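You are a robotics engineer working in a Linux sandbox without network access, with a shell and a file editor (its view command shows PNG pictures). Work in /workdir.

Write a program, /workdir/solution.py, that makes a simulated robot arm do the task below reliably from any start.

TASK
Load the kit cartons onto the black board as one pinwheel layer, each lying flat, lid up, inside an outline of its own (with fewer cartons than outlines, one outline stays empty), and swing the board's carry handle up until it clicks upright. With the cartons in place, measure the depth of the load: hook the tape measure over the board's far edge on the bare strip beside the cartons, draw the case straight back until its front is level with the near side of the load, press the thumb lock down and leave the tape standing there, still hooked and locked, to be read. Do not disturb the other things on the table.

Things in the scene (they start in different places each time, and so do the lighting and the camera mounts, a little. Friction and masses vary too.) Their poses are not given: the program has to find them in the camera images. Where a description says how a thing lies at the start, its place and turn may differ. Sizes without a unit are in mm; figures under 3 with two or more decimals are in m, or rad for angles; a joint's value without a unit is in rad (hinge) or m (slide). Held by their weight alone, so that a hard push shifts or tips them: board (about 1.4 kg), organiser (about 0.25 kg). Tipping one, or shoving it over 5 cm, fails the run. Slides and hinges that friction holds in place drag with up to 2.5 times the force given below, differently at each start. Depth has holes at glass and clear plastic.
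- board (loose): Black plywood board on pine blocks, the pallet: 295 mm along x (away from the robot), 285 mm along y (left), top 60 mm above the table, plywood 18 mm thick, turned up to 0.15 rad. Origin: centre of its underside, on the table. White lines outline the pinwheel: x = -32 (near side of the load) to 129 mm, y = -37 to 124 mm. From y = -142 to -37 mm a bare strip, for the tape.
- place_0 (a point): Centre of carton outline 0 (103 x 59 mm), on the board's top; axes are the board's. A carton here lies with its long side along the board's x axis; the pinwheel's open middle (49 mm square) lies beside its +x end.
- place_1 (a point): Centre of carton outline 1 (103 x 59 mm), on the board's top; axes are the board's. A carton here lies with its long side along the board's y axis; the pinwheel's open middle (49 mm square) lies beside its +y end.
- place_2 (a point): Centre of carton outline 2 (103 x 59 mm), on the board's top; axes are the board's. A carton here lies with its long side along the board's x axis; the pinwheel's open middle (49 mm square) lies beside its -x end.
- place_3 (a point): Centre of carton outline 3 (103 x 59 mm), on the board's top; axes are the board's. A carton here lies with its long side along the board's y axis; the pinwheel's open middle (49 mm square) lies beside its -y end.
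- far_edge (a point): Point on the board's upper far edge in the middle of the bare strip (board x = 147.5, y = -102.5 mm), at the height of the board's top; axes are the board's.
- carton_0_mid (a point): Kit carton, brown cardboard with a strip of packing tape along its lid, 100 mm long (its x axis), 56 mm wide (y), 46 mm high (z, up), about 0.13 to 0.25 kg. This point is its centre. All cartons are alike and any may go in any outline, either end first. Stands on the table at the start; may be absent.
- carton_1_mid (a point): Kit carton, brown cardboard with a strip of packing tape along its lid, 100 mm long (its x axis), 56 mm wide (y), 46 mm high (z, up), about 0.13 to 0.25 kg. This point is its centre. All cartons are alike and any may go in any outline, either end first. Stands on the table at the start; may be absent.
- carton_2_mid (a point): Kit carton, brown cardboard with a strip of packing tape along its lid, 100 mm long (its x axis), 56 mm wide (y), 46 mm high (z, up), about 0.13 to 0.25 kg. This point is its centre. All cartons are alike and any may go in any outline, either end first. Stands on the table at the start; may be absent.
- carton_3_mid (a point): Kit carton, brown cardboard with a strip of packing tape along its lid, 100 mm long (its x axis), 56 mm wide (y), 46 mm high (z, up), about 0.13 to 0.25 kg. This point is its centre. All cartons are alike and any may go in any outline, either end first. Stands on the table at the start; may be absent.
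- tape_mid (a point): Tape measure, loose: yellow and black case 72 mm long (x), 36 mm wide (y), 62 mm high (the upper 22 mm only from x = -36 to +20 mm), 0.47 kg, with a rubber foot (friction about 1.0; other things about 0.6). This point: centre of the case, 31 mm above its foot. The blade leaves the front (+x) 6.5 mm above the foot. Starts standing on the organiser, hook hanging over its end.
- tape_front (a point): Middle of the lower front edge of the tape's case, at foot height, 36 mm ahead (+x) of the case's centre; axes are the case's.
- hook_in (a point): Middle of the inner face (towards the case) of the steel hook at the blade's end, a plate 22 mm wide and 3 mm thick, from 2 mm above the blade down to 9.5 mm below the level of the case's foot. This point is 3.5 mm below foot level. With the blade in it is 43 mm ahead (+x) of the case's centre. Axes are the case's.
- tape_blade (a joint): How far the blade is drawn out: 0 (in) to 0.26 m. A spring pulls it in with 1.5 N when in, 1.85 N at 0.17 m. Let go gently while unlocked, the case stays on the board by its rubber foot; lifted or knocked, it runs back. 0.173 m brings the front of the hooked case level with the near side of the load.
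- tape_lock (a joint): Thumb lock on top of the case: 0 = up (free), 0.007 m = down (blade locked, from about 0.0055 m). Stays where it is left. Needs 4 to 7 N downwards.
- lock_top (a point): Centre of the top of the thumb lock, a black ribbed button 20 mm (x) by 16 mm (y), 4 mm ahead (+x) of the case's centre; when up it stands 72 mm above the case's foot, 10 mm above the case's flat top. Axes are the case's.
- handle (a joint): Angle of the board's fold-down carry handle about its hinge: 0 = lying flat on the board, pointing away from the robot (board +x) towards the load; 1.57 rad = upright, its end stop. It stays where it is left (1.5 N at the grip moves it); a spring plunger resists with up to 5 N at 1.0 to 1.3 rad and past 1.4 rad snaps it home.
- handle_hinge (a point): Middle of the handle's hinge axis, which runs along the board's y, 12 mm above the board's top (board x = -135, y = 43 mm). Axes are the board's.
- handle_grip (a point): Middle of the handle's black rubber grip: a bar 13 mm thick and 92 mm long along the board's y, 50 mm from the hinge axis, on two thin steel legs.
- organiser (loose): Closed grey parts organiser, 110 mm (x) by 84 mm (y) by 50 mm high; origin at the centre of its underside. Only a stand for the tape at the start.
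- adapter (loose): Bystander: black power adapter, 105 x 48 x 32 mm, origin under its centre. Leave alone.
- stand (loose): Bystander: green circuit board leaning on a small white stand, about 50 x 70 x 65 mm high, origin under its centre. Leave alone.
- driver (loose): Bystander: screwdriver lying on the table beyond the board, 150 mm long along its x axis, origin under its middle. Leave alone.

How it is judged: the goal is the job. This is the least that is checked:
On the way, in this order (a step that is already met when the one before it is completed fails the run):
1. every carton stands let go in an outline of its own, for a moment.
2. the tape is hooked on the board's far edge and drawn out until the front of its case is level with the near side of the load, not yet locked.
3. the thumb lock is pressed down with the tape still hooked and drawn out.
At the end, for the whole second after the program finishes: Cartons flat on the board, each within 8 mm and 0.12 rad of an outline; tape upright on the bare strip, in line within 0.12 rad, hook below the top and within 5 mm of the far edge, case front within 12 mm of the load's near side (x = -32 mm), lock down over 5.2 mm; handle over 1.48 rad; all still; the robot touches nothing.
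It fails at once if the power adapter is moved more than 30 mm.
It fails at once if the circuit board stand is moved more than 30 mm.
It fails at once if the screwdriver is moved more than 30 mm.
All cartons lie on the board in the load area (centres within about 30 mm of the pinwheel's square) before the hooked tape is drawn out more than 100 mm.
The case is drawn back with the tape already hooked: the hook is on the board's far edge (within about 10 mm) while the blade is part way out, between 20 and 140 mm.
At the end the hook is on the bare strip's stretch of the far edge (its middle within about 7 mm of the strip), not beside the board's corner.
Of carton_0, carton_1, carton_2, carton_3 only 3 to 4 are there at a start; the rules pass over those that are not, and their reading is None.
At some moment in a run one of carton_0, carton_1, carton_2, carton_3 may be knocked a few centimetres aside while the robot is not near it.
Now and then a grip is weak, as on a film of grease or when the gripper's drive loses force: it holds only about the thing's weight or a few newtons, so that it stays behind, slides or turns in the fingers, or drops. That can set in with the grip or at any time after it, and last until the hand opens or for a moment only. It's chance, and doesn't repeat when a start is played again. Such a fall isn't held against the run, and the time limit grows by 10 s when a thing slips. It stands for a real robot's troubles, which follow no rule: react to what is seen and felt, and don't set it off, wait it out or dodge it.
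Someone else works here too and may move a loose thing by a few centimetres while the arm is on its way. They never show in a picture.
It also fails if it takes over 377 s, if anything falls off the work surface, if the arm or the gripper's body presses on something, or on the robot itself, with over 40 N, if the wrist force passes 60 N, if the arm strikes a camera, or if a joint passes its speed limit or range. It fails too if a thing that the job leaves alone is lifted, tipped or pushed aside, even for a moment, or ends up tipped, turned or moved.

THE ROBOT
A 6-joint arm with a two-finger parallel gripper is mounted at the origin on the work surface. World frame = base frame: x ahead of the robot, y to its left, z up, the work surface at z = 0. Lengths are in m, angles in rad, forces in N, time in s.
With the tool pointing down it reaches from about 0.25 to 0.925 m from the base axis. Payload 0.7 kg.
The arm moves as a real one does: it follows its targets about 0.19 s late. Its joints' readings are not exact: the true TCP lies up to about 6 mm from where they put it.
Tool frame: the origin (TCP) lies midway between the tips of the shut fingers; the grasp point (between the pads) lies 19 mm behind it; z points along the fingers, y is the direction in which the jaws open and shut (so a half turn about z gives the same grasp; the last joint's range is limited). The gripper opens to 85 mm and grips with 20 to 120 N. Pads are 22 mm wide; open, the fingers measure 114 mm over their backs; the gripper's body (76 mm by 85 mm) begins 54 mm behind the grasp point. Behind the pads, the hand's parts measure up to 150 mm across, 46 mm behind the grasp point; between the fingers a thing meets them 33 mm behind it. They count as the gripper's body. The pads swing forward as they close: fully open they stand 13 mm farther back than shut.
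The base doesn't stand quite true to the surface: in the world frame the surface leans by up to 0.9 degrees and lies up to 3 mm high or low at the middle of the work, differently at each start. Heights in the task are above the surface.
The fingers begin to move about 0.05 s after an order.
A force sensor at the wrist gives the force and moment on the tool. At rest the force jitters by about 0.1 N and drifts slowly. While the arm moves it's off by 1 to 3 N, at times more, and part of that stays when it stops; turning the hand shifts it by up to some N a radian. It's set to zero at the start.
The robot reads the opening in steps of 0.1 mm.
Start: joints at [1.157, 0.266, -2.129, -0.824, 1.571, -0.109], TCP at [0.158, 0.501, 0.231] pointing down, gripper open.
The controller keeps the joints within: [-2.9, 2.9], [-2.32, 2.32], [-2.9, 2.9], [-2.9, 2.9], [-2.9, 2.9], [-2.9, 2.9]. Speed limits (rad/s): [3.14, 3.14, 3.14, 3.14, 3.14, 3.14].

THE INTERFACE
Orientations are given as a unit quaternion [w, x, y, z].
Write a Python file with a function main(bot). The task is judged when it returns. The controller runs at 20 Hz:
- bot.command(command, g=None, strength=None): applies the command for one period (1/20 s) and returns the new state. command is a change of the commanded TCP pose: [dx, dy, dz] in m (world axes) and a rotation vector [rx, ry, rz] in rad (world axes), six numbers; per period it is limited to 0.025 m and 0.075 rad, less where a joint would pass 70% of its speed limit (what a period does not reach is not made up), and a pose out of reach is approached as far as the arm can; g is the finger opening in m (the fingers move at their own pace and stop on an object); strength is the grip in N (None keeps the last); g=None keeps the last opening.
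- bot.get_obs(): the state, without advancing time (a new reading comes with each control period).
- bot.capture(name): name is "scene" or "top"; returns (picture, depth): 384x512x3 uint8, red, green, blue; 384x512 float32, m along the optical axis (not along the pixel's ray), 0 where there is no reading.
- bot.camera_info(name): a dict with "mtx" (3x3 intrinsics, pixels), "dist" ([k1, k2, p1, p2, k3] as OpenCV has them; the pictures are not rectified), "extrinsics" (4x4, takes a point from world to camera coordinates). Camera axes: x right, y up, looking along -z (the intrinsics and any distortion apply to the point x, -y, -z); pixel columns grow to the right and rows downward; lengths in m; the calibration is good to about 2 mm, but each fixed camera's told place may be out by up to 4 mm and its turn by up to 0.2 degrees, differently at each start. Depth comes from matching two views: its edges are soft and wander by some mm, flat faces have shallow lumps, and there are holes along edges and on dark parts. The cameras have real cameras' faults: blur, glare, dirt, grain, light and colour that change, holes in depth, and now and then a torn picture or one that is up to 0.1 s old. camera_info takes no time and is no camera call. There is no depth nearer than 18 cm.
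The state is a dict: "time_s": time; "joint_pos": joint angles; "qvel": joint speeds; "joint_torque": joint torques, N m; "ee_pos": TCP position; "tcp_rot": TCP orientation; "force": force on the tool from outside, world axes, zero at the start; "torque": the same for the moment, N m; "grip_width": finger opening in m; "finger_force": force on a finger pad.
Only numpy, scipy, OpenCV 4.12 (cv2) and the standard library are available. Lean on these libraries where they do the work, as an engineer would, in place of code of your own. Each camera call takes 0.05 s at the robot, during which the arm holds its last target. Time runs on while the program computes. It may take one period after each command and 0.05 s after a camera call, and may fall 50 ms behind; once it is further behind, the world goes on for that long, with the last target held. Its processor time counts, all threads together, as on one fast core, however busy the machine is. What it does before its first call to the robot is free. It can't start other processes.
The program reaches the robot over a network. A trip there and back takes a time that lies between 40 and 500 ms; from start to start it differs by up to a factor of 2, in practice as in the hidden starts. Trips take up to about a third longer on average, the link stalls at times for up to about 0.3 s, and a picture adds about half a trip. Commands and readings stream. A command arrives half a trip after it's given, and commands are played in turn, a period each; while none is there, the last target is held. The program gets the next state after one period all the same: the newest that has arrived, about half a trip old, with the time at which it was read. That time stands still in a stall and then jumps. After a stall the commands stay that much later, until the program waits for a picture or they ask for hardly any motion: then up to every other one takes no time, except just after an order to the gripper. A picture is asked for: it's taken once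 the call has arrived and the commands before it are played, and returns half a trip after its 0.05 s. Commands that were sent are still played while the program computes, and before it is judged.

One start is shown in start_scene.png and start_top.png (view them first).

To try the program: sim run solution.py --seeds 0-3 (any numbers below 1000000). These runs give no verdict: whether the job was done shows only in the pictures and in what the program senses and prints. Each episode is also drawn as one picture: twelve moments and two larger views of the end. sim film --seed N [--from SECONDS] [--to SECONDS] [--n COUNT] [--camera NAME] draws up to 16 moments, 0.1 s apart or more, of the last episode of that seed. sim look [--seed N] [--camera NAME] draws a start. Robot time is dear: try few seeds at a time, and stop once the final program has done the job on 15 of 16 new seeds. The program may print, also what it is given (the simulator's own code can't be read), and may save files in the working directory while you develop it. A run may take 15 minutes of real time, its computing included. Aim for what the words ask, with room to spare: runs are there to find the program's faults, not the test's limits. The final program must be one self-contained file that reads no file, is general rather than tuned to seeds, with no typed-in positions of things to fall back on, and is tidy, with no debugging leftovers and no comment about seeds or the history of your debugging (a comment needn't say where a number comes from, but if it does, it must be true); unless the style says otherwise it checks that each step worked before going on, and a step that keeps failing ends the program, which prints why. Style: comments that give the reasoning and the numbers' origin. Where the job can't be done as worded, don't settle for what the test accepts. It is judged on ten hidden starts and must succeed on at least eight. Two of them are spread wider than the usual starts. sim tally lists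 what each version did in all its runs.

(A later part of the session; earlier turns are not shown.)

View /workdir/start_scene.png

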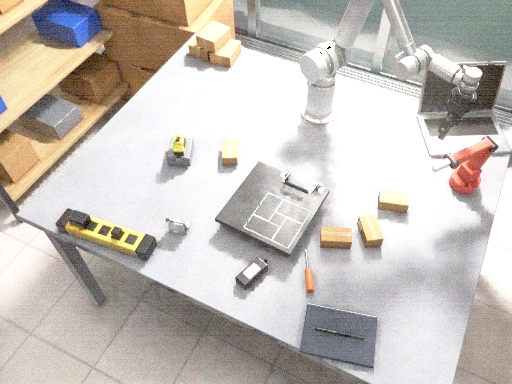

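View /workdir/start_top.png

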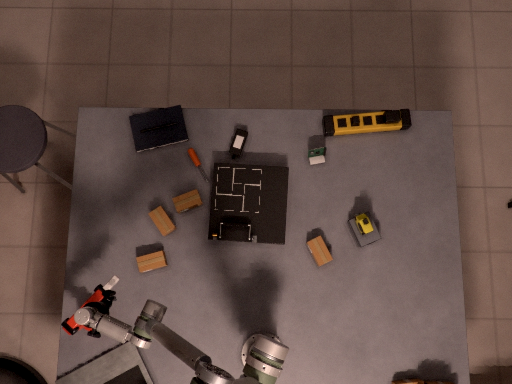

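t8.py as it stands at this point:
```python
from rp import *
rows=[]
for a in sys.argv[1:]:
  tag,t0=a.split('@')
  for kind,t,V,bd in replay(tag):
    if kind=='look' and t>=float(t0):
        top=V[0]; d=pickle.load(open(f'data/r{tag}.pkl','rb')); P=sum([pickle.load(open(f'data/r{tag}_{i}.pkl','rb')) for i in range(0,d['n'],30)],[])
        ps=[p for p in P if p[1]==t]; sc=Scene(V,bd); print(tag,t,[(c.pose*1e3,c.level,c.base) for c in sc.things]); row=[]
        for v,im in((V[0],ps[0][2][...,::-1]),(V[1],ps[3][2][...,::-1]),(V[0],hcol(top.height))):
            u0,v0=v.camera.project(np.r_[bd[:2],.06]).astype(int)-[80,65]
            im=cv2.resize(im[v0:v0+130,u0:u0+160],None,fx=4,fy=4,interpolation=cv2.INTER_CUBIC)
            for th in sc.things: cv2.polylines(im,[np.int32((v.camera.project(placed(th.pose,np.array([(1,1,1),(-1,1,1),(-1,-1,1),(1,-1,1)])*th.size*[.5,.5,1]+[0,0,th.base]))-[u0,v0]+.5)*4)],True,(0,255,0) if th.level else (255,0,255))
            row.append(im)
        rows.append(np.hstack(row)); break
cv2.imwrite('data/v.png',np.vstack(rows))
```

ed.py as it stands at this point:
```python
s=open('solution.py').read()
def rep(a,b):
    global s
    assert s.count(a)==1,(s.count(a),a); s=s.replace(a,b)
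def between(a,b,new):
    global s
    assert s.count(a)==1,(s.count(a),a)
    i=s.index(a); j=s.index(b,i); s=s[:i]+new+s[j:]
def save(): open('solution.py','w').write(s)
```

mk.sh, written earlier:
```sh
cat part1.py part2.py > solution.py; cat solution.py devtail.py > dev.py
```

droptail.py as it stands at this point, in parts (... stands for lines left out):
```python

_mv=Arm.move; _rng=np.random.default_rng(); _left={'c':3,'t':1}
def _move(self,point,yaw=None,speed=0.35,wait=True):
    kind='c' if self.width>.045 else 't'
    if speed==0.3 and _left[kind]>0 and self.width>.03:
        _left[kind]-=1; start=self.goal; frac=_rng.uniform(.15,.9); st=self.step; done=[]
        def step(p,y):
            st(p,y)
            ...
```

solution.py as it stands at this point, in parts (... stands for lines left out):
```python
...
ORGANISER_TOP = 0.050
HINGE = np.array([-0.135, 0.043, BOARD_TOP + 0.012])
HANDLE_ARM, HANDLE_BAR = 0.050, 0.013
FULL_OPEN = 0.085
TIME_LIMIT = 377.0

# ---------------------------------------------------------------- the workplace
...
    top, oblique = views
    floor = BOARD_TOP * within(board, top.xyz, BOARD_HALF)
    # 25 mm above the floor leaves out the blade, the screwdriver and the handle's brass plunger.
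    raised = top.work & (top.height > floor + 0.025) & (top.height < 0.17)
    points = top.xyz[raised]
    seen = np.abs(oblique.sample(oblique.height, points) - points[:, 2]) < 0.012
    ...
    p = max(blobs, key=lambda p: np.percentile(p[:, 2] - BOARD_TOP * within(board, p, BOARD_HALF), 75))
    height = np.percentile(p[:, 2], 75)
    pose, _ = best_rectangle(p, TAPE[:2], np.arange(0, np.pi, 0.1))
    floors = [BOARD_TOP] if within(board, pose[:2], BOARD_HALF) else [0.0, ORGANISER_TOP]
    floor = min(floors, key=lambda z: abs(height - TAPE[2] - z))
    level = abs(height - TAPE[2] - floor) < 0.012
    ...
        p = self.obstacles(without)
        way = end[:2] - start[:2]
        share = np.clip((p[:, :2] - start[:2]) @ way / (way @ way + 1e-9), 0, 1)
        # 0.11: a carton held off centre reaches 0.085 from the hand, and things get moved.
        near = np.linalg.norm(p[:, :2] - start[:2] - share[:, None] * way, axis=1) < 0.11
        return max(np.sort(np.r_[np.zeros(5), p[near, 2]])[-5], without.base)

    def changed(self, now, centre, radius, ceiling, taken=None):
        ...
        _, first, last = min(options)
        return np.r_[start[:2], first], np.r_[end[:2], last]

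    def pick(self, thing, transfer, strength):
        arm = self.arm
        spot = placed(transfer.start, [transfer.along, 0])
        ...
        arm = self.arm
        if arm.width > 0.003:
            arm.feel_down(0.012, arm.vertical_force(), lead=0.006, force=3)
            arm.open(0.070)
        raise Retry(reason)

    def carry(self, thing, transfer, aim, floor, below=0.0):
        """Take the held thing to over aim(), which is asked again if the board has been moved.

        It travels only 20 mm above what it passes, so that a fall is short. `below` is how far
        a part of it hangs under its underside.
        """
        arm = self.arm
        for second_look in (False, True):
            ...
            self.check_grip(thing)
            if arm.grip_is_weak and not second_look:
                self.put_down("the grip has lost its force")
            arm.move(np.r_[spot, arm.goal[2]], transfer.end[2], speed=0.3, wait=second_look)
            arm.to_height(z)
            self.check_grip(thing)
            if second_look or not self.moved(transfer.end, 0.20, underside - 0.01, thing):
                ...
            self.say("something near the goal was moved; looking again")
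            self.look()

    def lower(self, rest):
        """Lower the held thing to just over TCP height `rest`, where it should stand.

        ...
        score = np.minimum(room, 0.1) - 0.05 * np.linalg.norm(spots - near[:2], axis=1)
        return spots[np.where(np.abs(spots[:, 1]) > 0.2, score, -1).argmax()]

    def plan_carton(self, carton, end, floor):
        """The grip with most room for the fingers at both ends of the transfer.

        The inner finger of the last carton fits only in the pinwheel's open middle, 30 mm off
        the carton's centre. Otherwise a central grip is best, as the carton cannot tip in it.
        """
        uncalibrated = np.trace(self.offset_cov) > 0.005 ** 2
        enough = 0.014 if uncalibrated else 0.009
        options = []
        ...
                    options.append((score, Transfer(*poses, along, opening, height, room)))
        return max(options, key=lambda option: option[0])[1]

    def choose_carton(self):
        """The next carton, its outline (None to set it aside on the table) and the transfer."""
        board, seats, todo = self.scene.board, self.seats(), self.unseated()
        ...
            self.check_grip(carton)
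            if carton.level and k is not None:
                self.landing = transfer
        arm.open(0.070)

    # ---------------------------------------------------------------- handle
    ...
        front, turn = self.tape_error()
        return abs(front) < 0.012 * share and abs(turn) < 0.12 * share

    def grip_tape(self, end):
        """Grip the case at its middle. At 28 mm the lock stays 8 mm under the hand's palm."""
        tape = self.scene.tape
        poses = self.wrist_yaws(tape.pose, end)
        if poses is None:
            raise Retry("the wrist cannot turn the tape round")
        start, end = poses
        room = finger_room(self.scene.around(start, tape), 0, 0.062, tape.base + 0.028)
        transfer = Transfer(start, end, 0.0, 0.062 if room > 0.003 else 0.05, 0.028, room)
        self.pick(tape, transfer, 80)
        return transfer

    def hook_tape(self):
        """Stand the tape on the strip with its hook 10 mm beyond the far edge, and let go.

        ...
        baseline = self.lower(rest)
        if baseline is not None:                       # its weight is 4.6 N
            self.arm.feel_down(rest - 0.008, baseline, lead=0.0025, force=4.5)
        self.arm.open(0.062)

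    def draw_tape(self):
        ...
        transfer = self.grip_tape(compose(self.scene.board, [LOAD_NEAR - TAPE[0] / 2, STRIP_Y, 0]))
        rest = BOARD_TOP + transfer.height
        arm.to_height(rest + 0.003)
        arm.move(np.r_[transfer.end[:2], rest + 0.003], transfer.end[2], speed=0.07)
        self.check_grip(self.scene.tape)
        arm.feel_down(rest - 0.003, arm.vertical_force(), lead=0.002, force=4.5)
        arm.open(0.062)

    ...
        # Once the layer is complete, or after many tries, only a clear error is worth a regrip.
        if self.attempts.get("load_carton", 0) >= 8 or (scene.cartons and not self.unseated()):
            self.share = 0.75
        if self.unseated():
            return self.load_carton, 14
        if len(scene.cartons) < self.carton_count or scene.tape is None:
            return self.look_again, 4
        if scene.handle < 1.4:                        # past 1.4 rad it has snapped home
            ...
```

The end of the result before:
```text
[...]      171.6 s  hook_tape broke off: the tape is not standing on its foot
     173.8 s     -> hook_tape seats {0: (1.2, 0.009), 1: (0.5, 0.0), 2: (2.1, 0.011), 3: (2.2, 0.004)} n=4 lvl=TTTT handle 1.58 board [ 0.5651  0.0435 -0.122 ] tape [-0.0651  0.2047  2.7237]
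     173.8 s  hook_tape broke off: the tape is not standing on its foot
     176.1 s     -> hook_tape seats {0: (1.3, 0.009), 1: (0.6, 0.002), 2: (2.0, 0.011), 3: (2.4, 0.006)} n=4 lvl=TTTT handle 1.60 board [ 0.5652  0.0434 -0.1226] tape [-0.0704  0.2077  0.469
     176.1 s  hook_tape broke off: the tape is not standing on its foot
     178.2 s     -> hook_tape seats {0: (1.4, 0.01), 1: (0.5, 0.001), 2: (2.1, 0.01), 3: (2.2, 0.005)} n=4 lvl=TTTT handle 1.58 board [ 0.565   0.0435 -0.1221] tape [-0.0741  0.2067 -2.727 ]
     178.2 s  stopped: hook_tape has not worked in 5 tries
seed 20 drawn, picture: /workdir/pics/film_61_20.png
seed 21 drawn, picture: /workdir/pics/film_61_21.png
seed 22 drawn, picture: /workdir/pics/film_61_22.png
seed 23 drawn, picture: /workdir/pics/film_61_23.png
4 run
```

```bash
cd /workdir; sed -i 's/-\[80,65\]/-[100,65]/; s/u0:u0+160/u0:u0+200/; s/fx=4,fy=4/fx=3,fy=3/; s/+.5)\*4)/+.5)*3)/' t8.py; python3 t8.py 4616@176 85620@195 15193@29 15193@176 9958@166 >/dev/null
```

View /workdir/data/v.png

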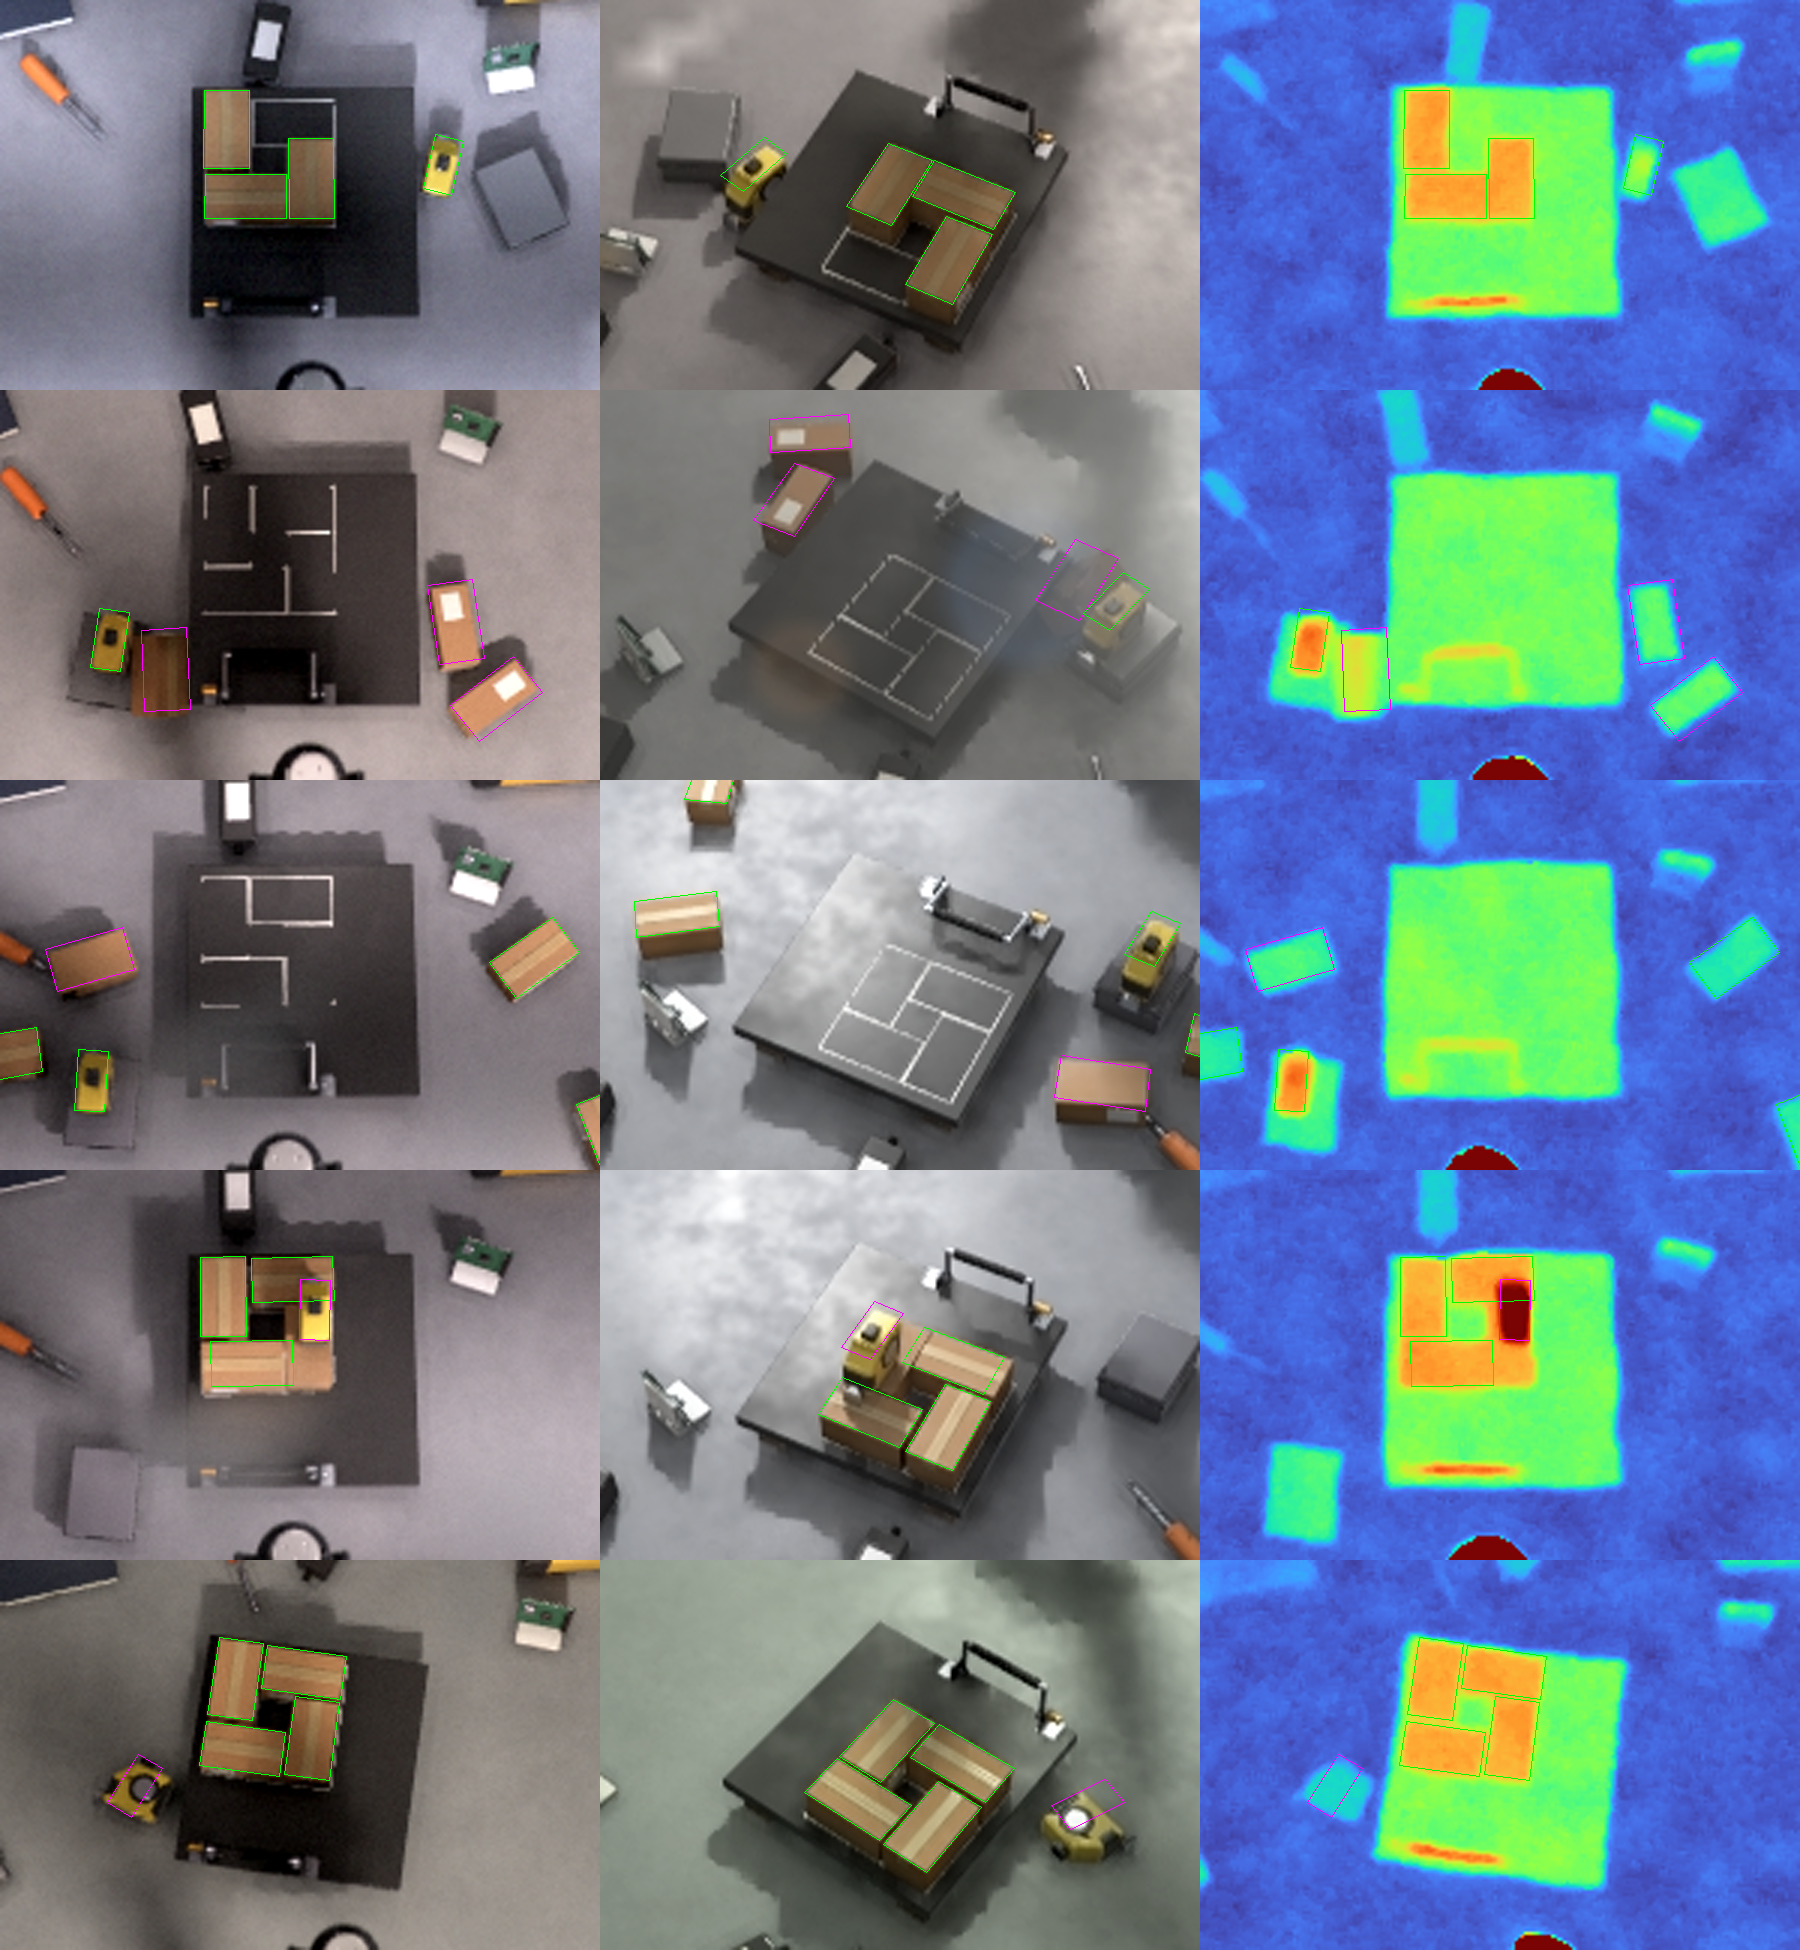

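```bash
cd /workdir; cat > e8.py <<'E'
from ed import *
between("        # 0.11: a carton held off centre","        return max(np.sort",'''        near = np.linalg.norm(p[:, :2] - start[:2] - share[:, None] * way, axis=1) < 0.08
        for spot in (start, end):         # turning there, a carton held off centre sweeps 0.085
            near |= np.linalg.norm(p[:, :2] - spot[:2], axis=1) < 0.105
''')
rep('''        It travels only 20 mm above what it passes, so that a fall is short. `below` is how far
        a part of it hangs under its underside.
''','''        It travels only 20 mm above what it passes, so that a fall is short. `below` is how far
        a part of it hangs under its underside.
''')
rep('''            arm.move(np.r_[spot, arm.goal[2]], transfer.end[2], speed=0.3, wait=second_look)
''','''            if not within(self.scene.board, arm.goal, BOARD_HALF):
                self.travel_end_first(spot, transfer.end[2])
            arm.move(np.r_[spot, arm.goal[2]], transfer.end[2], speed=0.2, wait=False)
''')
rep('''    def lower(self, rest):''','''    def travel_end_first(self, spot, final_yaw):
        """Cross the table and the board's edge with the held thing's long side along the way.

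        Dropped while it moves sideways, a thing rolls over, or ends up along the board where no
        finger fits. Dropped end first, it lands on its underside and its sides stay free.
        """
        arm = self.arm
        way = spot - arm.goal[:2]
        heading = arm.yaw + wrap(np.arctan2(way[1], way[0]) - arm.yaw, np.pi)
        # Within 0.25 rad is good enough, and saves some turning.
        yaws = [np.clip(arm.yaw, h - 0.25, h + 0.25) for h in heading + np.pi * np.arange(-1, 2)]
        yaws = [y for y in yaws if wrist_allows(arm.goal, y) and wrist_allows(spot, y)]
        if yaws:
            yaw = min(yaws, key=lambda y: abs(y - arm.yaw) + abs(final_yaw - y))
            arm.move(arm.goal, yaw, wait=False)
            arm.move(np.r_[spot, arm.goal[2]], speed=0.3, wait=False)

    def lower(self, rest):''')
between("    def plan_carton(self","    def choose_carton",'''    def plan_carton(self, carton, end, floor):
        """The inner finger of the fourth carton fits only in the pinwheel's open middle, 30 mm
        off the carton's centre. A carton may go in either end first."""
        return self.plan(carton, end, floor, flips=(0, np.pi), heights=(0.012, 0.020),
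                         alongs=(0, 0.012, -0.012, 0.026, -0.026, 0.031, -0.031))

''')
rep('''    def pick(self, thing''','''    def plan(self, thing, end, floor, flips, heights, alongs):
        """The grip with most room for the fingers at both ends of a transfer, or None."""
        uncalibrated = np.trace(self.offset_cov) > 0.005 ** 2
        enough = 0.014 if uncalibrated else 0.009
        width = thing.size[1]
        options = []
        for flip in flips:
            poses = self.wrist_yaws(thing.pose + [0, 0, flip], end)
            if poses is None:
                continue
            at_start, at_end = (self.scene.around(pose, thing) for pose in poses)
            turn = abs(wrap(poses[1][2] - poses[0][2]))
            # Only a turn of a right angle or more shows the hand-eye offset along the carton.
            turn_cost = -0.002 * turn if uncalibrated and thing.base == 0 else 0.0004 * turn
            for along, height in itertools.product(alongs, heights):
                end_room = finger_room(at_end, along, width + RELEASE, floor + height)
                for spare in (0.010, 0.015, 0.021, 0.029):     # 56 + 29 mm is fully open
                    room = min(spare / 2, end_room,
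                               finger_room(at_start, along, width + spare, thing.base + height))
                    # Room comes first, up to `enough`; then a central, deep and wide grip.
                    score = (min(room, enough) - turn_cost
                             - 0.06 * abs(along) - 0.15 * height + 0.01 * spare)
                    options.append((score, Transfer(*poses, along, width + spare, height, room)))
        return max(options, key=lambda option: option[0], default=(0, None))[1]

    def pick(self, thing''')
rep("FULL_OPEN = 0.085\n","")
rep("PARK = np","RELEASE = 0.014                            # the jaws let go by opening this much wider\nPARK = np")
rep("            arm.open(0.070)\n        raise Retry(reason)","            arm.open(CARTON[1] + RELEASE)\n        raise Retry(reason)")
rep("        arm.open(0.070)\n","        arm.open(CARTON[1] + RELEASE)\n")
between("    def grip_tape(self","    def hook_tape",'''    def grip_tape(self, end):
        """Grip the case. With the TCP 28 mm up, the lock stays 8 mm under the hand's palm."""
        tape = self.scene.tape
        transfer = self.plan(tape, end, BOARD_TOP, flips=(0,), heights=(0.028, 0.036),
                             alongs=(0, 0.012, -0.012, 0.022, -0.022))
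        if transfer is None or transfer.room < -0.002:
            raise Retry("the tape stands where the hand cannot take it")
        self.pick(tape, transfer, 80)
        return transfer

''')
rep("arm.move(np.r_[transfer.end[:2], rest + 0.003], transfer.end[2], speed=0.07)","arm.move(np.r_[placed(transfer.end, [transfer.along, 0]), rest + 0.003], transfer.end[2],\n                 speed=0.07)")
import ed; ed.s=ed.s.replace("open(0.062)","open(TAPE[1] + RELEASE)")
rep("floors = [BOARD_TOP] if within(board, pose[:2], BOARD_HALF) else [0.0, ORGANISER_TOP]",
"on_board = within(board, pose[:2], BOARD_HALF)\n    floors = [BOARD_TOP, BOARD_TOP + CARTON[2]] if on_board else [0.0, ORGANISER_TOP, CARTON[2]]")
rep("floors = [BOARD_TOP, BOARD_TOP + CARTON[2]] if on_board else [0.0, ORGANISER_TOP, CARTON[2]]","floors = [BOARD_TOP, BOARD_TOP + CARTON[2]] if on_board else [0.0, ORGANISER_TOP]")
rep("(top.height < 0.17)","(top.height < 0.185)")
rep('''        if self.unseated():
            return self.load_carton, 14
''','''        if scene.tape is not None and scene.tape.base > BOARD_TOP + 0.02:   # dropped on the load
            return self.hook_tape, 5
        if self.unseated():
            return self.load_carton, 14
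''')
save()
E
python3 e8.py; sh mk.sh; sed -i "s/_left={'c':3,'t':1}/_left={'c':4,'t':2}/; s/uniform(.15,.9)/uniform(.15,.6)/" droptail.py; cat dev.py droptail.py > drop.py; sim run drop.py --seeds 20-23 > out4.txt; cut -c1-170 out4.txt | grep -v "landed\|sighted\|touched the"
```

```text
seed 20: ran (207.79 s, 10.18 s of it while the program computed)
  peaks (forces smoothed over 0.04 s; joint_speed as a share of its limit): {'wrist_N': 21.39, 'joint_speed': 0.44}; upsets: ['carton_0 was moved 26 mm at 17.2 s']
  printed:
    tag 4616
      14.6 s     -> load_carton seats {} n=3 lvl=TTT handle 0.03 board [ 0.5536 -0.0078  0.0075] tape [ 0.0199 -0.2637  0.4301] True blade None
      14.6 s  carton at [0.565 0.293 2.708] to outline 0, gripped 0 mm off centre, 14 mm of room
      19.0 s  load_carton broke off: something was moved while the arm was on its way
      23.2 s     -> load_carton seats {} n=3 lvl=TTT handle 0.01 board [ 0.5539 -0.0078  0.0102] tape [ 0.0187 -0.2637  0.4238] True blade None
      23.2 s  carton at [0.543 0.308 2.705] to outline 0, gripped 0 mm off centre, 14 mm of room
    DROP c 0.37 [0.553 0.173 0.109] 34.9833
      39.5 s  load_carton broke off: it slipped in the fingers
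      42.9 s     -> load_carton seats {} n=3 lvl=FTT handle 0.03 board [ 0.5538 -0.0078  0.0095] tape [ 0.019  -0.2638  0.4291] True blade None
      42.9 s  carton at [0.548 0.176 2.17 ] to outline 0, gripped 0 mm off centre, 14 mm of room
    DROP c 0.39 [0.556 0.092 0.117] 54.0583
      57.4 s  load_carton broke off: it slipped in the fingers
      60.8 s     -> load_carton seats {} n=3 lvl=TTT handle 0.00 board [ 0.5556 -0.0073  0.0049] tape [ 0.0185 -0.2642  0.4326] True blade None
      60.8 s  carton at [0.551 0.111 1.732] to outline 0, gripped 0 mm off centre, 14 mm of room
      80.8 s     -> load_carton seats {0: (1.8, 0.005)} n=3 lvl=TTT handle 0.01 board [ 0.5555 -0.0075  0.0064] tape [ 0.0182 -0.2641  0.4328] True blade None
      80.8 s  carton at [0.385 0.235 1.297] to outline 3, gripped 0 mm off centre, 14 mm of room
    DROP c 0.54 [0.476 0.142 0.138] 92.225
      94.8 s  load_carton broke off: it slipped in the fingers
      98.0 s     -> load_carton seats {0: (2.4, 0.005)} n=3 lvl=TTT handle 0.02 board [ 0.5551 -0.0075  0.0063] tape [ 0.0187 -0.264   0.4309] True blade None
      98.0 s  carton at [0.535 0.296 0.74 ] to outline 3, gripped 0 mm off centre, 14 mm of room
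    DROP c 0.46 [0.541 0.191 0.138] 109.75
     112.0 s  load_carton broke off: it slipped in the fingers
     115.2 s     -> load_carton seats {0: (1.4, 0.006)} n=3 lvl=TTT handle 0.01 board [ 0.5558 -0.0073  0.0048] tape [ 0.0183 -0.2642  0.433 ] True blade None
     115.2 s  carton at [0.55  0.192 1.3  ] to outline 3, gripped 0 mm off centre, 14 mm of room
     136.1 s     -> load_carton seats {0: (2.2, 0.005), 3: (2.4, 0.009)} n=3 lvl=TTT handle 0.01 board [ 0.5553 -0.0075  0.0066] tape [ 0.0182 -0.264   0.4276] True blade
     136.1 s  carton at [ 0.312 -0.399  2.584] to outline 2, gripped 0 mm off centre, 14 mm of room
     163.1 s     -> raise_handle seats {0: (1.8, 0.001), 2: (4.6, 0.015), 3: (2.7, 0.024)} n=3 lvl=TTT handle 0.03 board [ 0.5559 -0.0075  0.0029] tape [ 0.017  -0.2636  
     179.7 s     -> hook_tape seats {0: (0.8, 0.001), 2: (5.2, 0.012), 3: (3.1, 0.007)} n=3 lvl=TTT handle 1.60 board [ 0.5599 -0.0076  0.0007] tape [ 0.0134 -0.2634  0.4
     179.7 s  tape at [ 0.573 -0.271  0.49 ] to the far edge
    DROP t 0.42 [ 0.616 -0.203  0.164] 189.775
     192.5 s  hook_tape broke off: it slipped in the fingers
     196.1 s     -> hook_tape seats {0: (1.0, 0.002), 2: (5.4, 0.015), 3: (3.0, 0.014)} n=3 lvl=TTT handle 1.61 board [ 5.6e-01 -7.3e-03  1.0e-04] tape [ 0.0616 -0.1954 -
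     196.1 s  hook_tape broke off: the tape is not standing on its foot
     198.5 s     -> hook_tape seats {0: (1.0, 0.003), 2: (5.7, 0.015), 3: (2.9, 0.012)} n=3 lvl=TTT handle 1.60 board [ 5.6e-01 -7.4e-03  1.0e-04] tape [ 0.0767 -0.181   
     198.5 s  hook_tape broke off: the tape is not standing on its foot
     201.0 s     -> hook_tape seats {0: (0.9, 0.004), 2: (5.6, 0.013), 3: (3.0, 0.013)} n=3 lvl=TTT handle 1.60 board [ 5.6e-01 -7.4e-03  3.0e-04] tape [ 0.0761 -0.1814  
     201.0 s  hook_tape broke off: the tape is not standing on its foot
     203.4 s     -> hook_tape seats {0: (1.2, 0.003), 2: (4.8, 0.012), 3: (2.8, 0.014)} n=3 lvl=TTT handle 1.60 board [ 5.6e-01 -7.4e-03  4.0e-04] tape [ 0.0765 -0.181   
     203.4 s  hook_tape broke off: the tape is not standing on its foot
     205.7 s     -> hook_tape seats {0: (1.3, 0.0), 2: (5.2, 0.011), 3: (2.8, 0.014)} n=3 lvl=TTT handle 1.60 board [ 5.6e-01 -7.5e-03  3.0e-04] tape [ 0.0765 -0.1811  0.
     205.7 s  stopped: hook_tape has not worked in 5 tries
seed 21: ran (220.17 s, 10.51 s of it while the program computed)
  peaks (forces smoothed over 0.04 s; joint_speed as a share of its limit): {'wrist_N': 28.8, 'joint_speed': 0.41}; upsets: ['carton_0 knocked at 44.6 s']
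  printed:
    tag 85620
      14.6 s     -> load_carton seats {} n=3 lvl=TTT handle 0.24 board [ 0.5541 -0.0368 -0.124 ] tape [-0.0761  0.2354 -0.1566] True blade None
      14.6 s  carton at [ 0.477 -0.344  1.338] to outline 0, gripped 0 mm off centre, 14 mm of room
    DROP c 0.25 [ 0.503 -0.26   0.12 ] 25.325
      29.7 s  load_carton broke off: it slipped in the fingers
      33.1 s     -> load_carton seats {} n=3 lvl=TTT handle 0.23 board [ 0.5541 -0.0368 -0.1238] tape [-0.0761  0.2354 -0.1573] True blade None
      33.1 s  carton at [ 0.523 -0.251  1.209] to outline 0, gripped 0 mm off centre, 14 mm of room
    DROP c 0.51 [ 0.546 -0.144  0.121] 44.225
      48.2 s  load_carton broke off: it slipped in the fingers
      51.7 s     -> load_carton seats {} n=3 lvl=TTT handle 0.26 board [ 0.5541 -0.0368 -0.1239] tape [-0.0761  0.2354 -0.1534] True blade None
      51.7 s  carton at [ 0.534 -0.144  1.306] to outline 0, gripped 0 mm off centre, 14 mm of room
      72.4 s     -> load_carton seats {0: (2.4, 0.015)} n=3 lvl=TTT handle 0.24 board [ 0.5548 -0.0364 -0.1225] tape [-0.0764  0.2349 -0.1572] True blade None
      72.4 s  carton at [0.436 0.392 1.034] to outline 3, gripped 0 mm off centre, 14 mm of room
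    DROP c 0.54 [0.501 0.203 0.154] 84.5583
      87.1 s  load_carton broke off: it slipped in the fingers
      90.3 s     -> load_carton seats {0: (2.2, 0.014)} n=3 lvl=TTT handle 0.21 board [ 0.5548 -0.0363 -0.1229] tape [-0.0765  0.2346 -0.15  ] True blade None
      90.3 s  carton at [0.542 0.381 1.097] to outline 3, gripped 0 mm off centre, 14 mm of room
    DROP c 0.43 [0.548 0.227 0.154] 101.775
     104.1 s  load_carton broke off: it slipped in the fingers
     107.3 s     -> load_carton seats {0: (2.2, 0.014)} n=3 lvl=TFT handle 0.25 board [ 0.5548 -0.0363 -0.123 ] tape [-0.0766  0.2347 -0.1535] True blade None
     107.3 s  carton at [0.649 0.225 1.96 ] to outline 3, gripped 0 mm off centre, 14 mm of room
     125.9 s  touched down 8 mm early
     132.9 s     -> load_carton seats {0: (1.4, 0.002), 3: (6.8, 0.007)} n=3 lvl=TTT handle 0.26 board [ 0.5548 -0.0363 -0.1226] tape [-0.0766  0.2349 -0.153 ] True blade
     132.9 s  carton at [0.566 0.035 4.583] to outline 3, gripped 0 mm off centre, 14 mm of room
     148.0 s     -> load_carton seats {0: (1.5, 0.0), 3: (0.7, 0.004)} n=3 lvl=TTT handle 0.26 board [ 0.5549 -0.0365 -0.1219] tape [-0.0764  0.235  -0.1548] True blade N
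     148.0 s  carton at [ 0.351 -0.303  1.351] to outline 2, gripped 0 mm off centre, 14 mm of room
     173.3 s     -> raise_handle seats {0: (1.4, 0.001), 2: (1.8, 0.003), 3: (1.2, 0.015)} n=3 lvl=TTT handle 0.25 board [ 0.5548 -0.0364 -0.1227] tape [-0.0766  0.2349 -
     190.1 s     -> hook_tape seats {0: (1.4, 0.001), 2: (1.8, 0.004), 3: (1.1, 0.014)} n=3 lvl=TTT handle 1.55 board [ 0.5548 -0.0364 -0.1227] tape [-0.0765  0.2349 -0.1
     190.1 s  tape at [0.508 0.206 6.005] to the far edge
    DROP t 0.36 [0.562 0.075 0.164] 201.1417
     204.6 s  hook_tape broke off: it slipped in the fingers
     208.2 s     -> hook_tape seats {0: (1.4, 0.002), 2: (1.7, 0.002), 3: (3.3, 0.023)} n=3 lvl=TTT handle 1.55 board [ 0.5548 -0.0364 -0.1227] tape [0.0269 0.3997 0.4257
     208.2 s  hook_tape broke off: the tape is not standing on its foot
     210.4 s     -> hook_tape seats {0: (1.4, 0.0), 2: (1.8, 0.004), 3: (3.2, 0.024)} n=3 lvl=TTT handle 1.54 board [ 0.5548 -0.0364 -0.1227] tape [0.0269 0.3997 0.4232] 
     210.4 s  hook_tape broke off: the tape is not standing on its foot
     212.9 s     -> hook_tape seats {0: (1.5, 0.001), 2: (1.8, 0.003), 3: (3.2, 0.024)} n=3 lvl=TTT handle 1.55 board [ 0.5548 -0.0364 -0.1224] tape [0.0269 0.3992 0.4215
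     212.9 s  hook_tape broke off: the tape is not standing on its foot
     215.6 s     -> hook_tape seats {0: (1.4, 0.0), 2: (1.7, 0.004), 3: (3.2, 0.021)} n=3 lvl=TTT handle 1.55 board [ 0.5548 -0.0364 -0.1224] tape [0.027  0.3996 0.4206] 
     215.6 s  hook_tape broke off: the tape is not standing on its foot
     217.9 s     -> hook_tape seats {0: (1.5, 0.001), 2: (1.7, 0.004), 3: (3.2, 0.022)} n=3 lvl=TTT handle 1.55 board [ 0.5549 -0.0364 -0.1218] tape [0.027  0.3995 0.4189
     217.9 s  stopped: hook_tape has not worked in 5 tries
seed 22: ran (226.63 s, 10.38 s of it while the program computed)
  peaks (forces smoothed over 0.04 s; joint_speed as a share of its limit): {'wrist_N': 23.15, 'joint_speed': 0.48}
  printed:
    tag 15193
      13.9 s     -> load_carton seats {} n=4 lvl=TTTT handle 0.09 board [ 0.557  -0.0193  0.0413] tape [-0.1341  0.2523 -0.0547] True blade None
      13.9 s  carton at [0.656 0.212 1.442] to outline 0, gripped 0 mm off centre, 14 mm of room
    DROP c 0.28 [0.632 0.145 0.115] 24.5167
      28.8 s  load_carton broke off: it slipped in the fingers
      32.0 s     -> load_carton seats {} n=4 lvl=TTTT handle 0.12 board [ 0.557  -0.0193  0.0414] tape [-0.134   0.2523 -0.0539] True blade None
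      32.0 s  carton at [0.638 0.273 1.545] to outline 0, gripped 0 mm off centre, 14 mm of room
    DROP c 0.16 [0.628 0.225 0.116] 42.4583
      46.9 s  load_carton broke off: it slipped in the fingers
      50.1 s     -> load_carton seats {} n=4 lvl=TTTT handle 0.09 board [ 0.5569 -0.0194  0.0413] tape [-0.1341  0.2523 -0.0514] True blade None
      50.1 s  carton at [0.63  0.24  1.539] to outline 0, gripped 0 mm off centre, 14 mm of room
    DROP c 0.41 [0.604 0.118 0.114] 60.7333
      64.8 s  load_carton broke off: it slipped in the fingers
      68.0 s     -> load_carton seats {} n=4 lvl=TTTT handle 0.11 board [ 0.5569 -0.0194  0.0412] tape [-0.134   0.2523 -0.054 ] True blade None
      68.0 s  carton at [0.612 0.24  1.509] to outline 0, gripped 0 mm off centre, 14 mm of room
    DROP c 0.3 [0.598 0.147 0.116] 78.7167
      82.8 s  load_carton broke off: it slipped in the fingers
      86.0 s     -> load_carton seats {} n=4 lvl=FTTT handle 0.10 board [ 0.5569 -0.0193  0.0413] tape [-0.1342  0.2524 -0.051 ] True blade None
      86.0 s  carton at [0.59  0.202 0.14 ] to outline 0, gripped 0 mm off centre, 14 mm of room
      96.1 s  load_carton broke off: the fingers closed to 46 mm, not on the thing's width
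      99.9 s     -> load_carton seats {} n=4 lvl=FTTT handle 0.11 board [ 0.5569 -0.0193  0.0412] tape [-0.1339  0.2524 -0.0594] True blade None
      99.9 s  carton at [0.599 0.202 0.21 ] to outline 0, gripped 0 mm off centre, 14 mm of room
     110.2 s  load_carton broke off: the fingers closed to 46 mm, not on the thing's width
     114.0 s     -> load_carton seats {} n=4 lvl=FTTT handle 0.12 board [ 0.557  -0.0194  0.0417] tape [-0.1338  0.2525 -0.0536] True blade None
     114.0 s  carton at [0.603 0.202 0.14 ] to outline 0, gripped 0 mm off centre, 14 mm of room
     123.9 s  load_carton broke off: the fingers closed to 46 mm, not on the thing's width
     127.6 s     -> load_carton seats {} n=4 lvl=FTTT handle 0.13 board [ 0.557  -0.0193  0.0415] tape [-0.134   0.2525 -0.056 ] True blade None
     127.6 s  carton at [0.612 0.206 0.21 ] to outline 0, gripped 0 mm off centre, 14 mm of room
     138.1 s  load_carton broke off: the fingers closed to 46 mm, not on the thing's width
     141.9 s     -> load_carton seats {} n=4 lvl=FTTT handle 0.10 board [ 0.557  -0.0194  0.0415] tape [-0.1338  0.2524 -0.0564] True blade None
     141.9 s  carton at [0.604 0.205 0.21 ] to outline 0, gripped 0 mm off centre, 14 mm of room
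     152.0 s  load_carton broke off: the fingers closed to 46 mm, not on the thing's width
     155.8 s     -> load_carton seats {} n=4 lvl=FTTT handle 0.12 board [ 0.557  -0.0193  0.0417] tape [-0.1338  0.2524 -0.0539] True blade None
     155.8 s  carton at [0.594 0.203 0.28 ] to outline 0, gripped 0 mm off centre, 14 mm of room
     165.8 s  load_carton broke off: the fingers closed to 46 mm, not on the thing's width
     169.5 s     -> load_carton seats {} n=4 lvl=FTTT handle 0.13 board [ 0.5569 -0.0194  0.0408] tape [-0.1337  0.2523 -0.0582] True blade None
     169.5 s  carton at [0.596 0.203 0.21 ] to outline 0, gripped 0 mm off centre, 14 mm of room
     179.7 s  load_carton broke off: the fingers closed to 45 mm, not on the thing's width
     183.4 s     -> load_carton seats {} n=4 lvl=FTTT handle 0.10 board [ 0.5569 -0.0193  0.0414] tape [-0.1337  0.2523 -0.0583] True blade None
     183.4 s  carton at [0.607 0.208 0.21 ] to outline 0, gripped 0 mm off centre, 14 mm of room
     193.6 s  load_carton broke off: the fingers closed to 46 mm, not on the thing's width
     197.3 s     -> load_carton seats {} n=4 lvl=FTTT handle 0.12 board [ 0.557  -0.0193  0.0419] tape [-0.1337  0.2525 -0.056 ] True blade None
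     197.3 s  carton at [0.597 0.203 0.35 ] to outline 0, gripped 0 mm off centre, 14 mm of room
     207.3 s  load_carton broke off: the fingers closed to 48 mm, not on the thing's width
     211.0 s     -> load_carton seats {} n=4 lvl=FTTT handle 0.11 board [ 0.557  -0.0194  0.0416] tape [-0.1336  0.2524 -0.0615] True blade None
     211.0 s  carton at [0.604 0.207 0.28 ] to outline 0, gripped 0 mm off centre, 14 mm of room
     221.0 s  load_carton broke off: the fingers closed to 46 mm, not on the thing's width
     224.8 s     -> load_carton seats {} n=4 lvl=FTTT handle 0.11 board [ 0.557  -0.0194  0.0415] tape [-0.1336  0.2524 -0.0571] True blade None
     224.8 s  stopped: load_carton has not worked in 14 tries
seed 23: ran (215.62 s, 11.3 s of it while the program computed)
  peaks (forces smoothed over 0.04 s; joint_speed as a share of its limit): {'wrist_N': 22.79, 'joint_speed': 0.35}; upsets: ['carton_3 knocked at 36.3 s', 'carton_0 was 
  printed:
    tag 9958
      13.6 s     -> load_carton seats {} n=4 lvl=TTTT handle 0.19 board [ 0.5614  0.044  -0.1196] tape [-0.1721  0.4312  0.7393] True blade None
      13.6 s  carton at [ 0.659  0.289 -0.045] to outline 0, gripped 0 mm off centre, 14 mm of room
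    DROP c 0.16 [0.642 0.238 0.119] 27.2
      30.9 s  load_carton broke off: it slipped in the fingers
      34.1 s     -> load_carton seats {} n=4 lvl=TTTT handle 0.15 board [ 0.5614  0.0439 -0.1201] tape [-0.1723  0.4313  0.7408] True blade None
      34.1 s  carton at [ 0.609 -0.22   2.971] to outline 0, gripped 0 mm off centre, 14 mm of room
    DROP c 0.36 [ 0.595 -0.124  0.116] 45.225
      48.6 s  load_carton broke off: it slipped in the fingers
      51.8 s     -> load_carton seats {} n=4 lvl=TFTT handle 0.16 board [ 0.5614  0.0439 -0.12  ] tape [-0.1723  0.4313  0.7397] True blade None
      51.8 s  carton at [ 0.533 -0.16   2.8  ] to outline 0, gripped 12 mm off centre, 10 mm of room
      61.5 s  load_carton broke off: the fingers closed to 45 mm, not on the thing's width
      65.1 s     -> load_carton seats {} n=4 lvl=TFTT handle 0.16 board [ 0.5614  0.0439 -0.1204] tape [-0.1724  0.4312  0.7391] True blade None
      65.1 s  carton at [ 0.533 -0.156  2.8  ] to outline 0, gripped 31 mm off centre, 10 mm of room
      74.9 s  load_carton broke off: the fingers closed to 46 mm, not on the thing's width
      78.7 s     -> load_carton seats {} n=4 lvl=TFTT handle 0.14 board [ 0.5614  0.0439 -0.1202] tape [-0.1723  0.4312  0.7387] True blade None
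      78.7 s  carton at [ 0.534 -0.155  2.87 ] to outline 0, gripped 31 mm off centre, 9 mm of room
      88.8 s  load_carton broke off: the fingers closed to 45 mm, not on the thing's width
      92.6 s     -> load_carton seats {} n=4 lvl=TFTT handle 0.16 board [ 0.5614  0.0439 -0.1203] tape [-0.1723  0.4312  0.7391] True blade None
      92.6 s  carton at [ 0.534 -0.152  2.87 ] to outline 0, gripped 26 mm off centre, 8 mm of room
     102.2 s  load_carton broke off: the fingers closed to 45 mm, not on the thing's width
     105.9 s     -> load_carton seats {} n=4 lvl=TFTT handle 0.17 board [ 0.5614  0.0439 -0.1199] tape [-0.1722  0.4313  0.7382] True blade None
     105.9 s  carton at [ 0.534 -0.152  2.94 ] to outline 0, gripped 31 mm off centre, 7 mm of room
     115.7 s  load_carton broke off: the fingers closed to 45 mm, not on the thing's width
     119.3 s     -> load_carton seats {} n=4 lvl=TFTT handle 0.15 board [ 0.5614  0.0439 -0.12  ] tape [-0.1722  0.4313  0.7377] True blade None
     119.3 s  carton at [ 0.532 -0.152  2.94 ] to outline 0, gripped 31 mm off centre, 7 mm of room
     129.4 s  load_carton broke off: the fingers closed to 45 mm, not on the thing's width
     133.1 s     -> load_carton seats {} n=4 lvl=TFTT handle 0.18 board [ 0.5614  0.0439 -0.1201] tape [-0.1722  0.4313  0.7383] True blade None
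     133.1 s  carton at [ 0.534 -0.151  2.94 ] to outline 0, gripped 0 mm off centre, 5 mm of room
     142.8 s  load_carton broke off: the fingers closed to 45 mm, not on the thing's width
     146.4 s     -> load_carton seats {} n=4 lvl=TFTT handle 0.20 board [ 0.5614  0.0439 -0.12  ] tape [-0.1723  0.4312  0.7391] True blade None
     146.4 s  carton at [ 0.533 -0.152  3.01 ] to outline 0, gripped 0 mm off centre, 5 mm of room
     155.8 s  load_carton broke off: the fingers closed to 46 mm, not on the thing's width
     159.4 s     -> load_carton seats {} n=4 lvl=TFTT handle 0.18 board [ 0.5614  0.0439 -0.1198] tape [-0.1722  0.4313  0.7384] True blade None
     159.4 s  carton at [ 0.537 -0.152  2.94 ] to outline 0, gripped 0 mm off centre, 5 mm of room
     169.2 s  load_carton broke off: the fingers closed to 45 mm, not on the thing's width
     172.8 s     -> load_carton seats {} n=4 lvl=TFTT handle 0.18 board [ 0.5614  0.0439 -0.1201] tape [-0.1722  0.4313  0.7387] True blade None
     172.8 s  carton at [ 0.533 -0.152  3.01 ] to outline 0, gripped 0 mm off centre, 5 mm of room
     184.0 s  load_carton broke off: the fingers closed to 46 mm, not on the thing's width
     187.6 s     -> load_carton seats {} n=4 lvl=TFTT handle 0.17 board [ 0.5614  0.0439 -0.1198] tape [-0.1721  0.4313  0.7388] True blade None
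     187.6 s  carton at [ 0.533 -0.152  3.08 ] to outline 0, gripped 0 mm off centre, 5 mm of room
     197.1 s  load_carton broke off: the fingers closed to 46 mm, not on the thing's width
     200.7 s     -> load_carton seats {} n=4 lvl=TFTT handle 0.18 board [ 0.5614  0.0439 -0.1198] tape [-0.1722  0.4313  0.7397] True blade None
     200.7 s  carton at [ 0.537 -0.152  3.08 ] to outline 0, gripped 0 mm off centre, 5 mm of room
     210.0 s  load_carton broke off: the fingers closed to 46 mm, not on the thing's width
     213.6 s     -> load_carton seats {} n=4 lvl=TFTT handle 0.17 board [ 0.5614  0.0439 -0.1196] tape [-0.1721  0.4314  0.7384] True blade None
     213.6 s  stopped: load_carton has not worked in 14 tries
seed 20 drawn, picture: /workdir/pics/film_65_20.png
seed 21 drawn, picture: /workdir/pics/film_65_21.png
seed 22 drawn, picture: /workdir/pics/film_65_22.png
seed 23 drawn, picture: /workdir/pics/film_65_23.png
4 run
```

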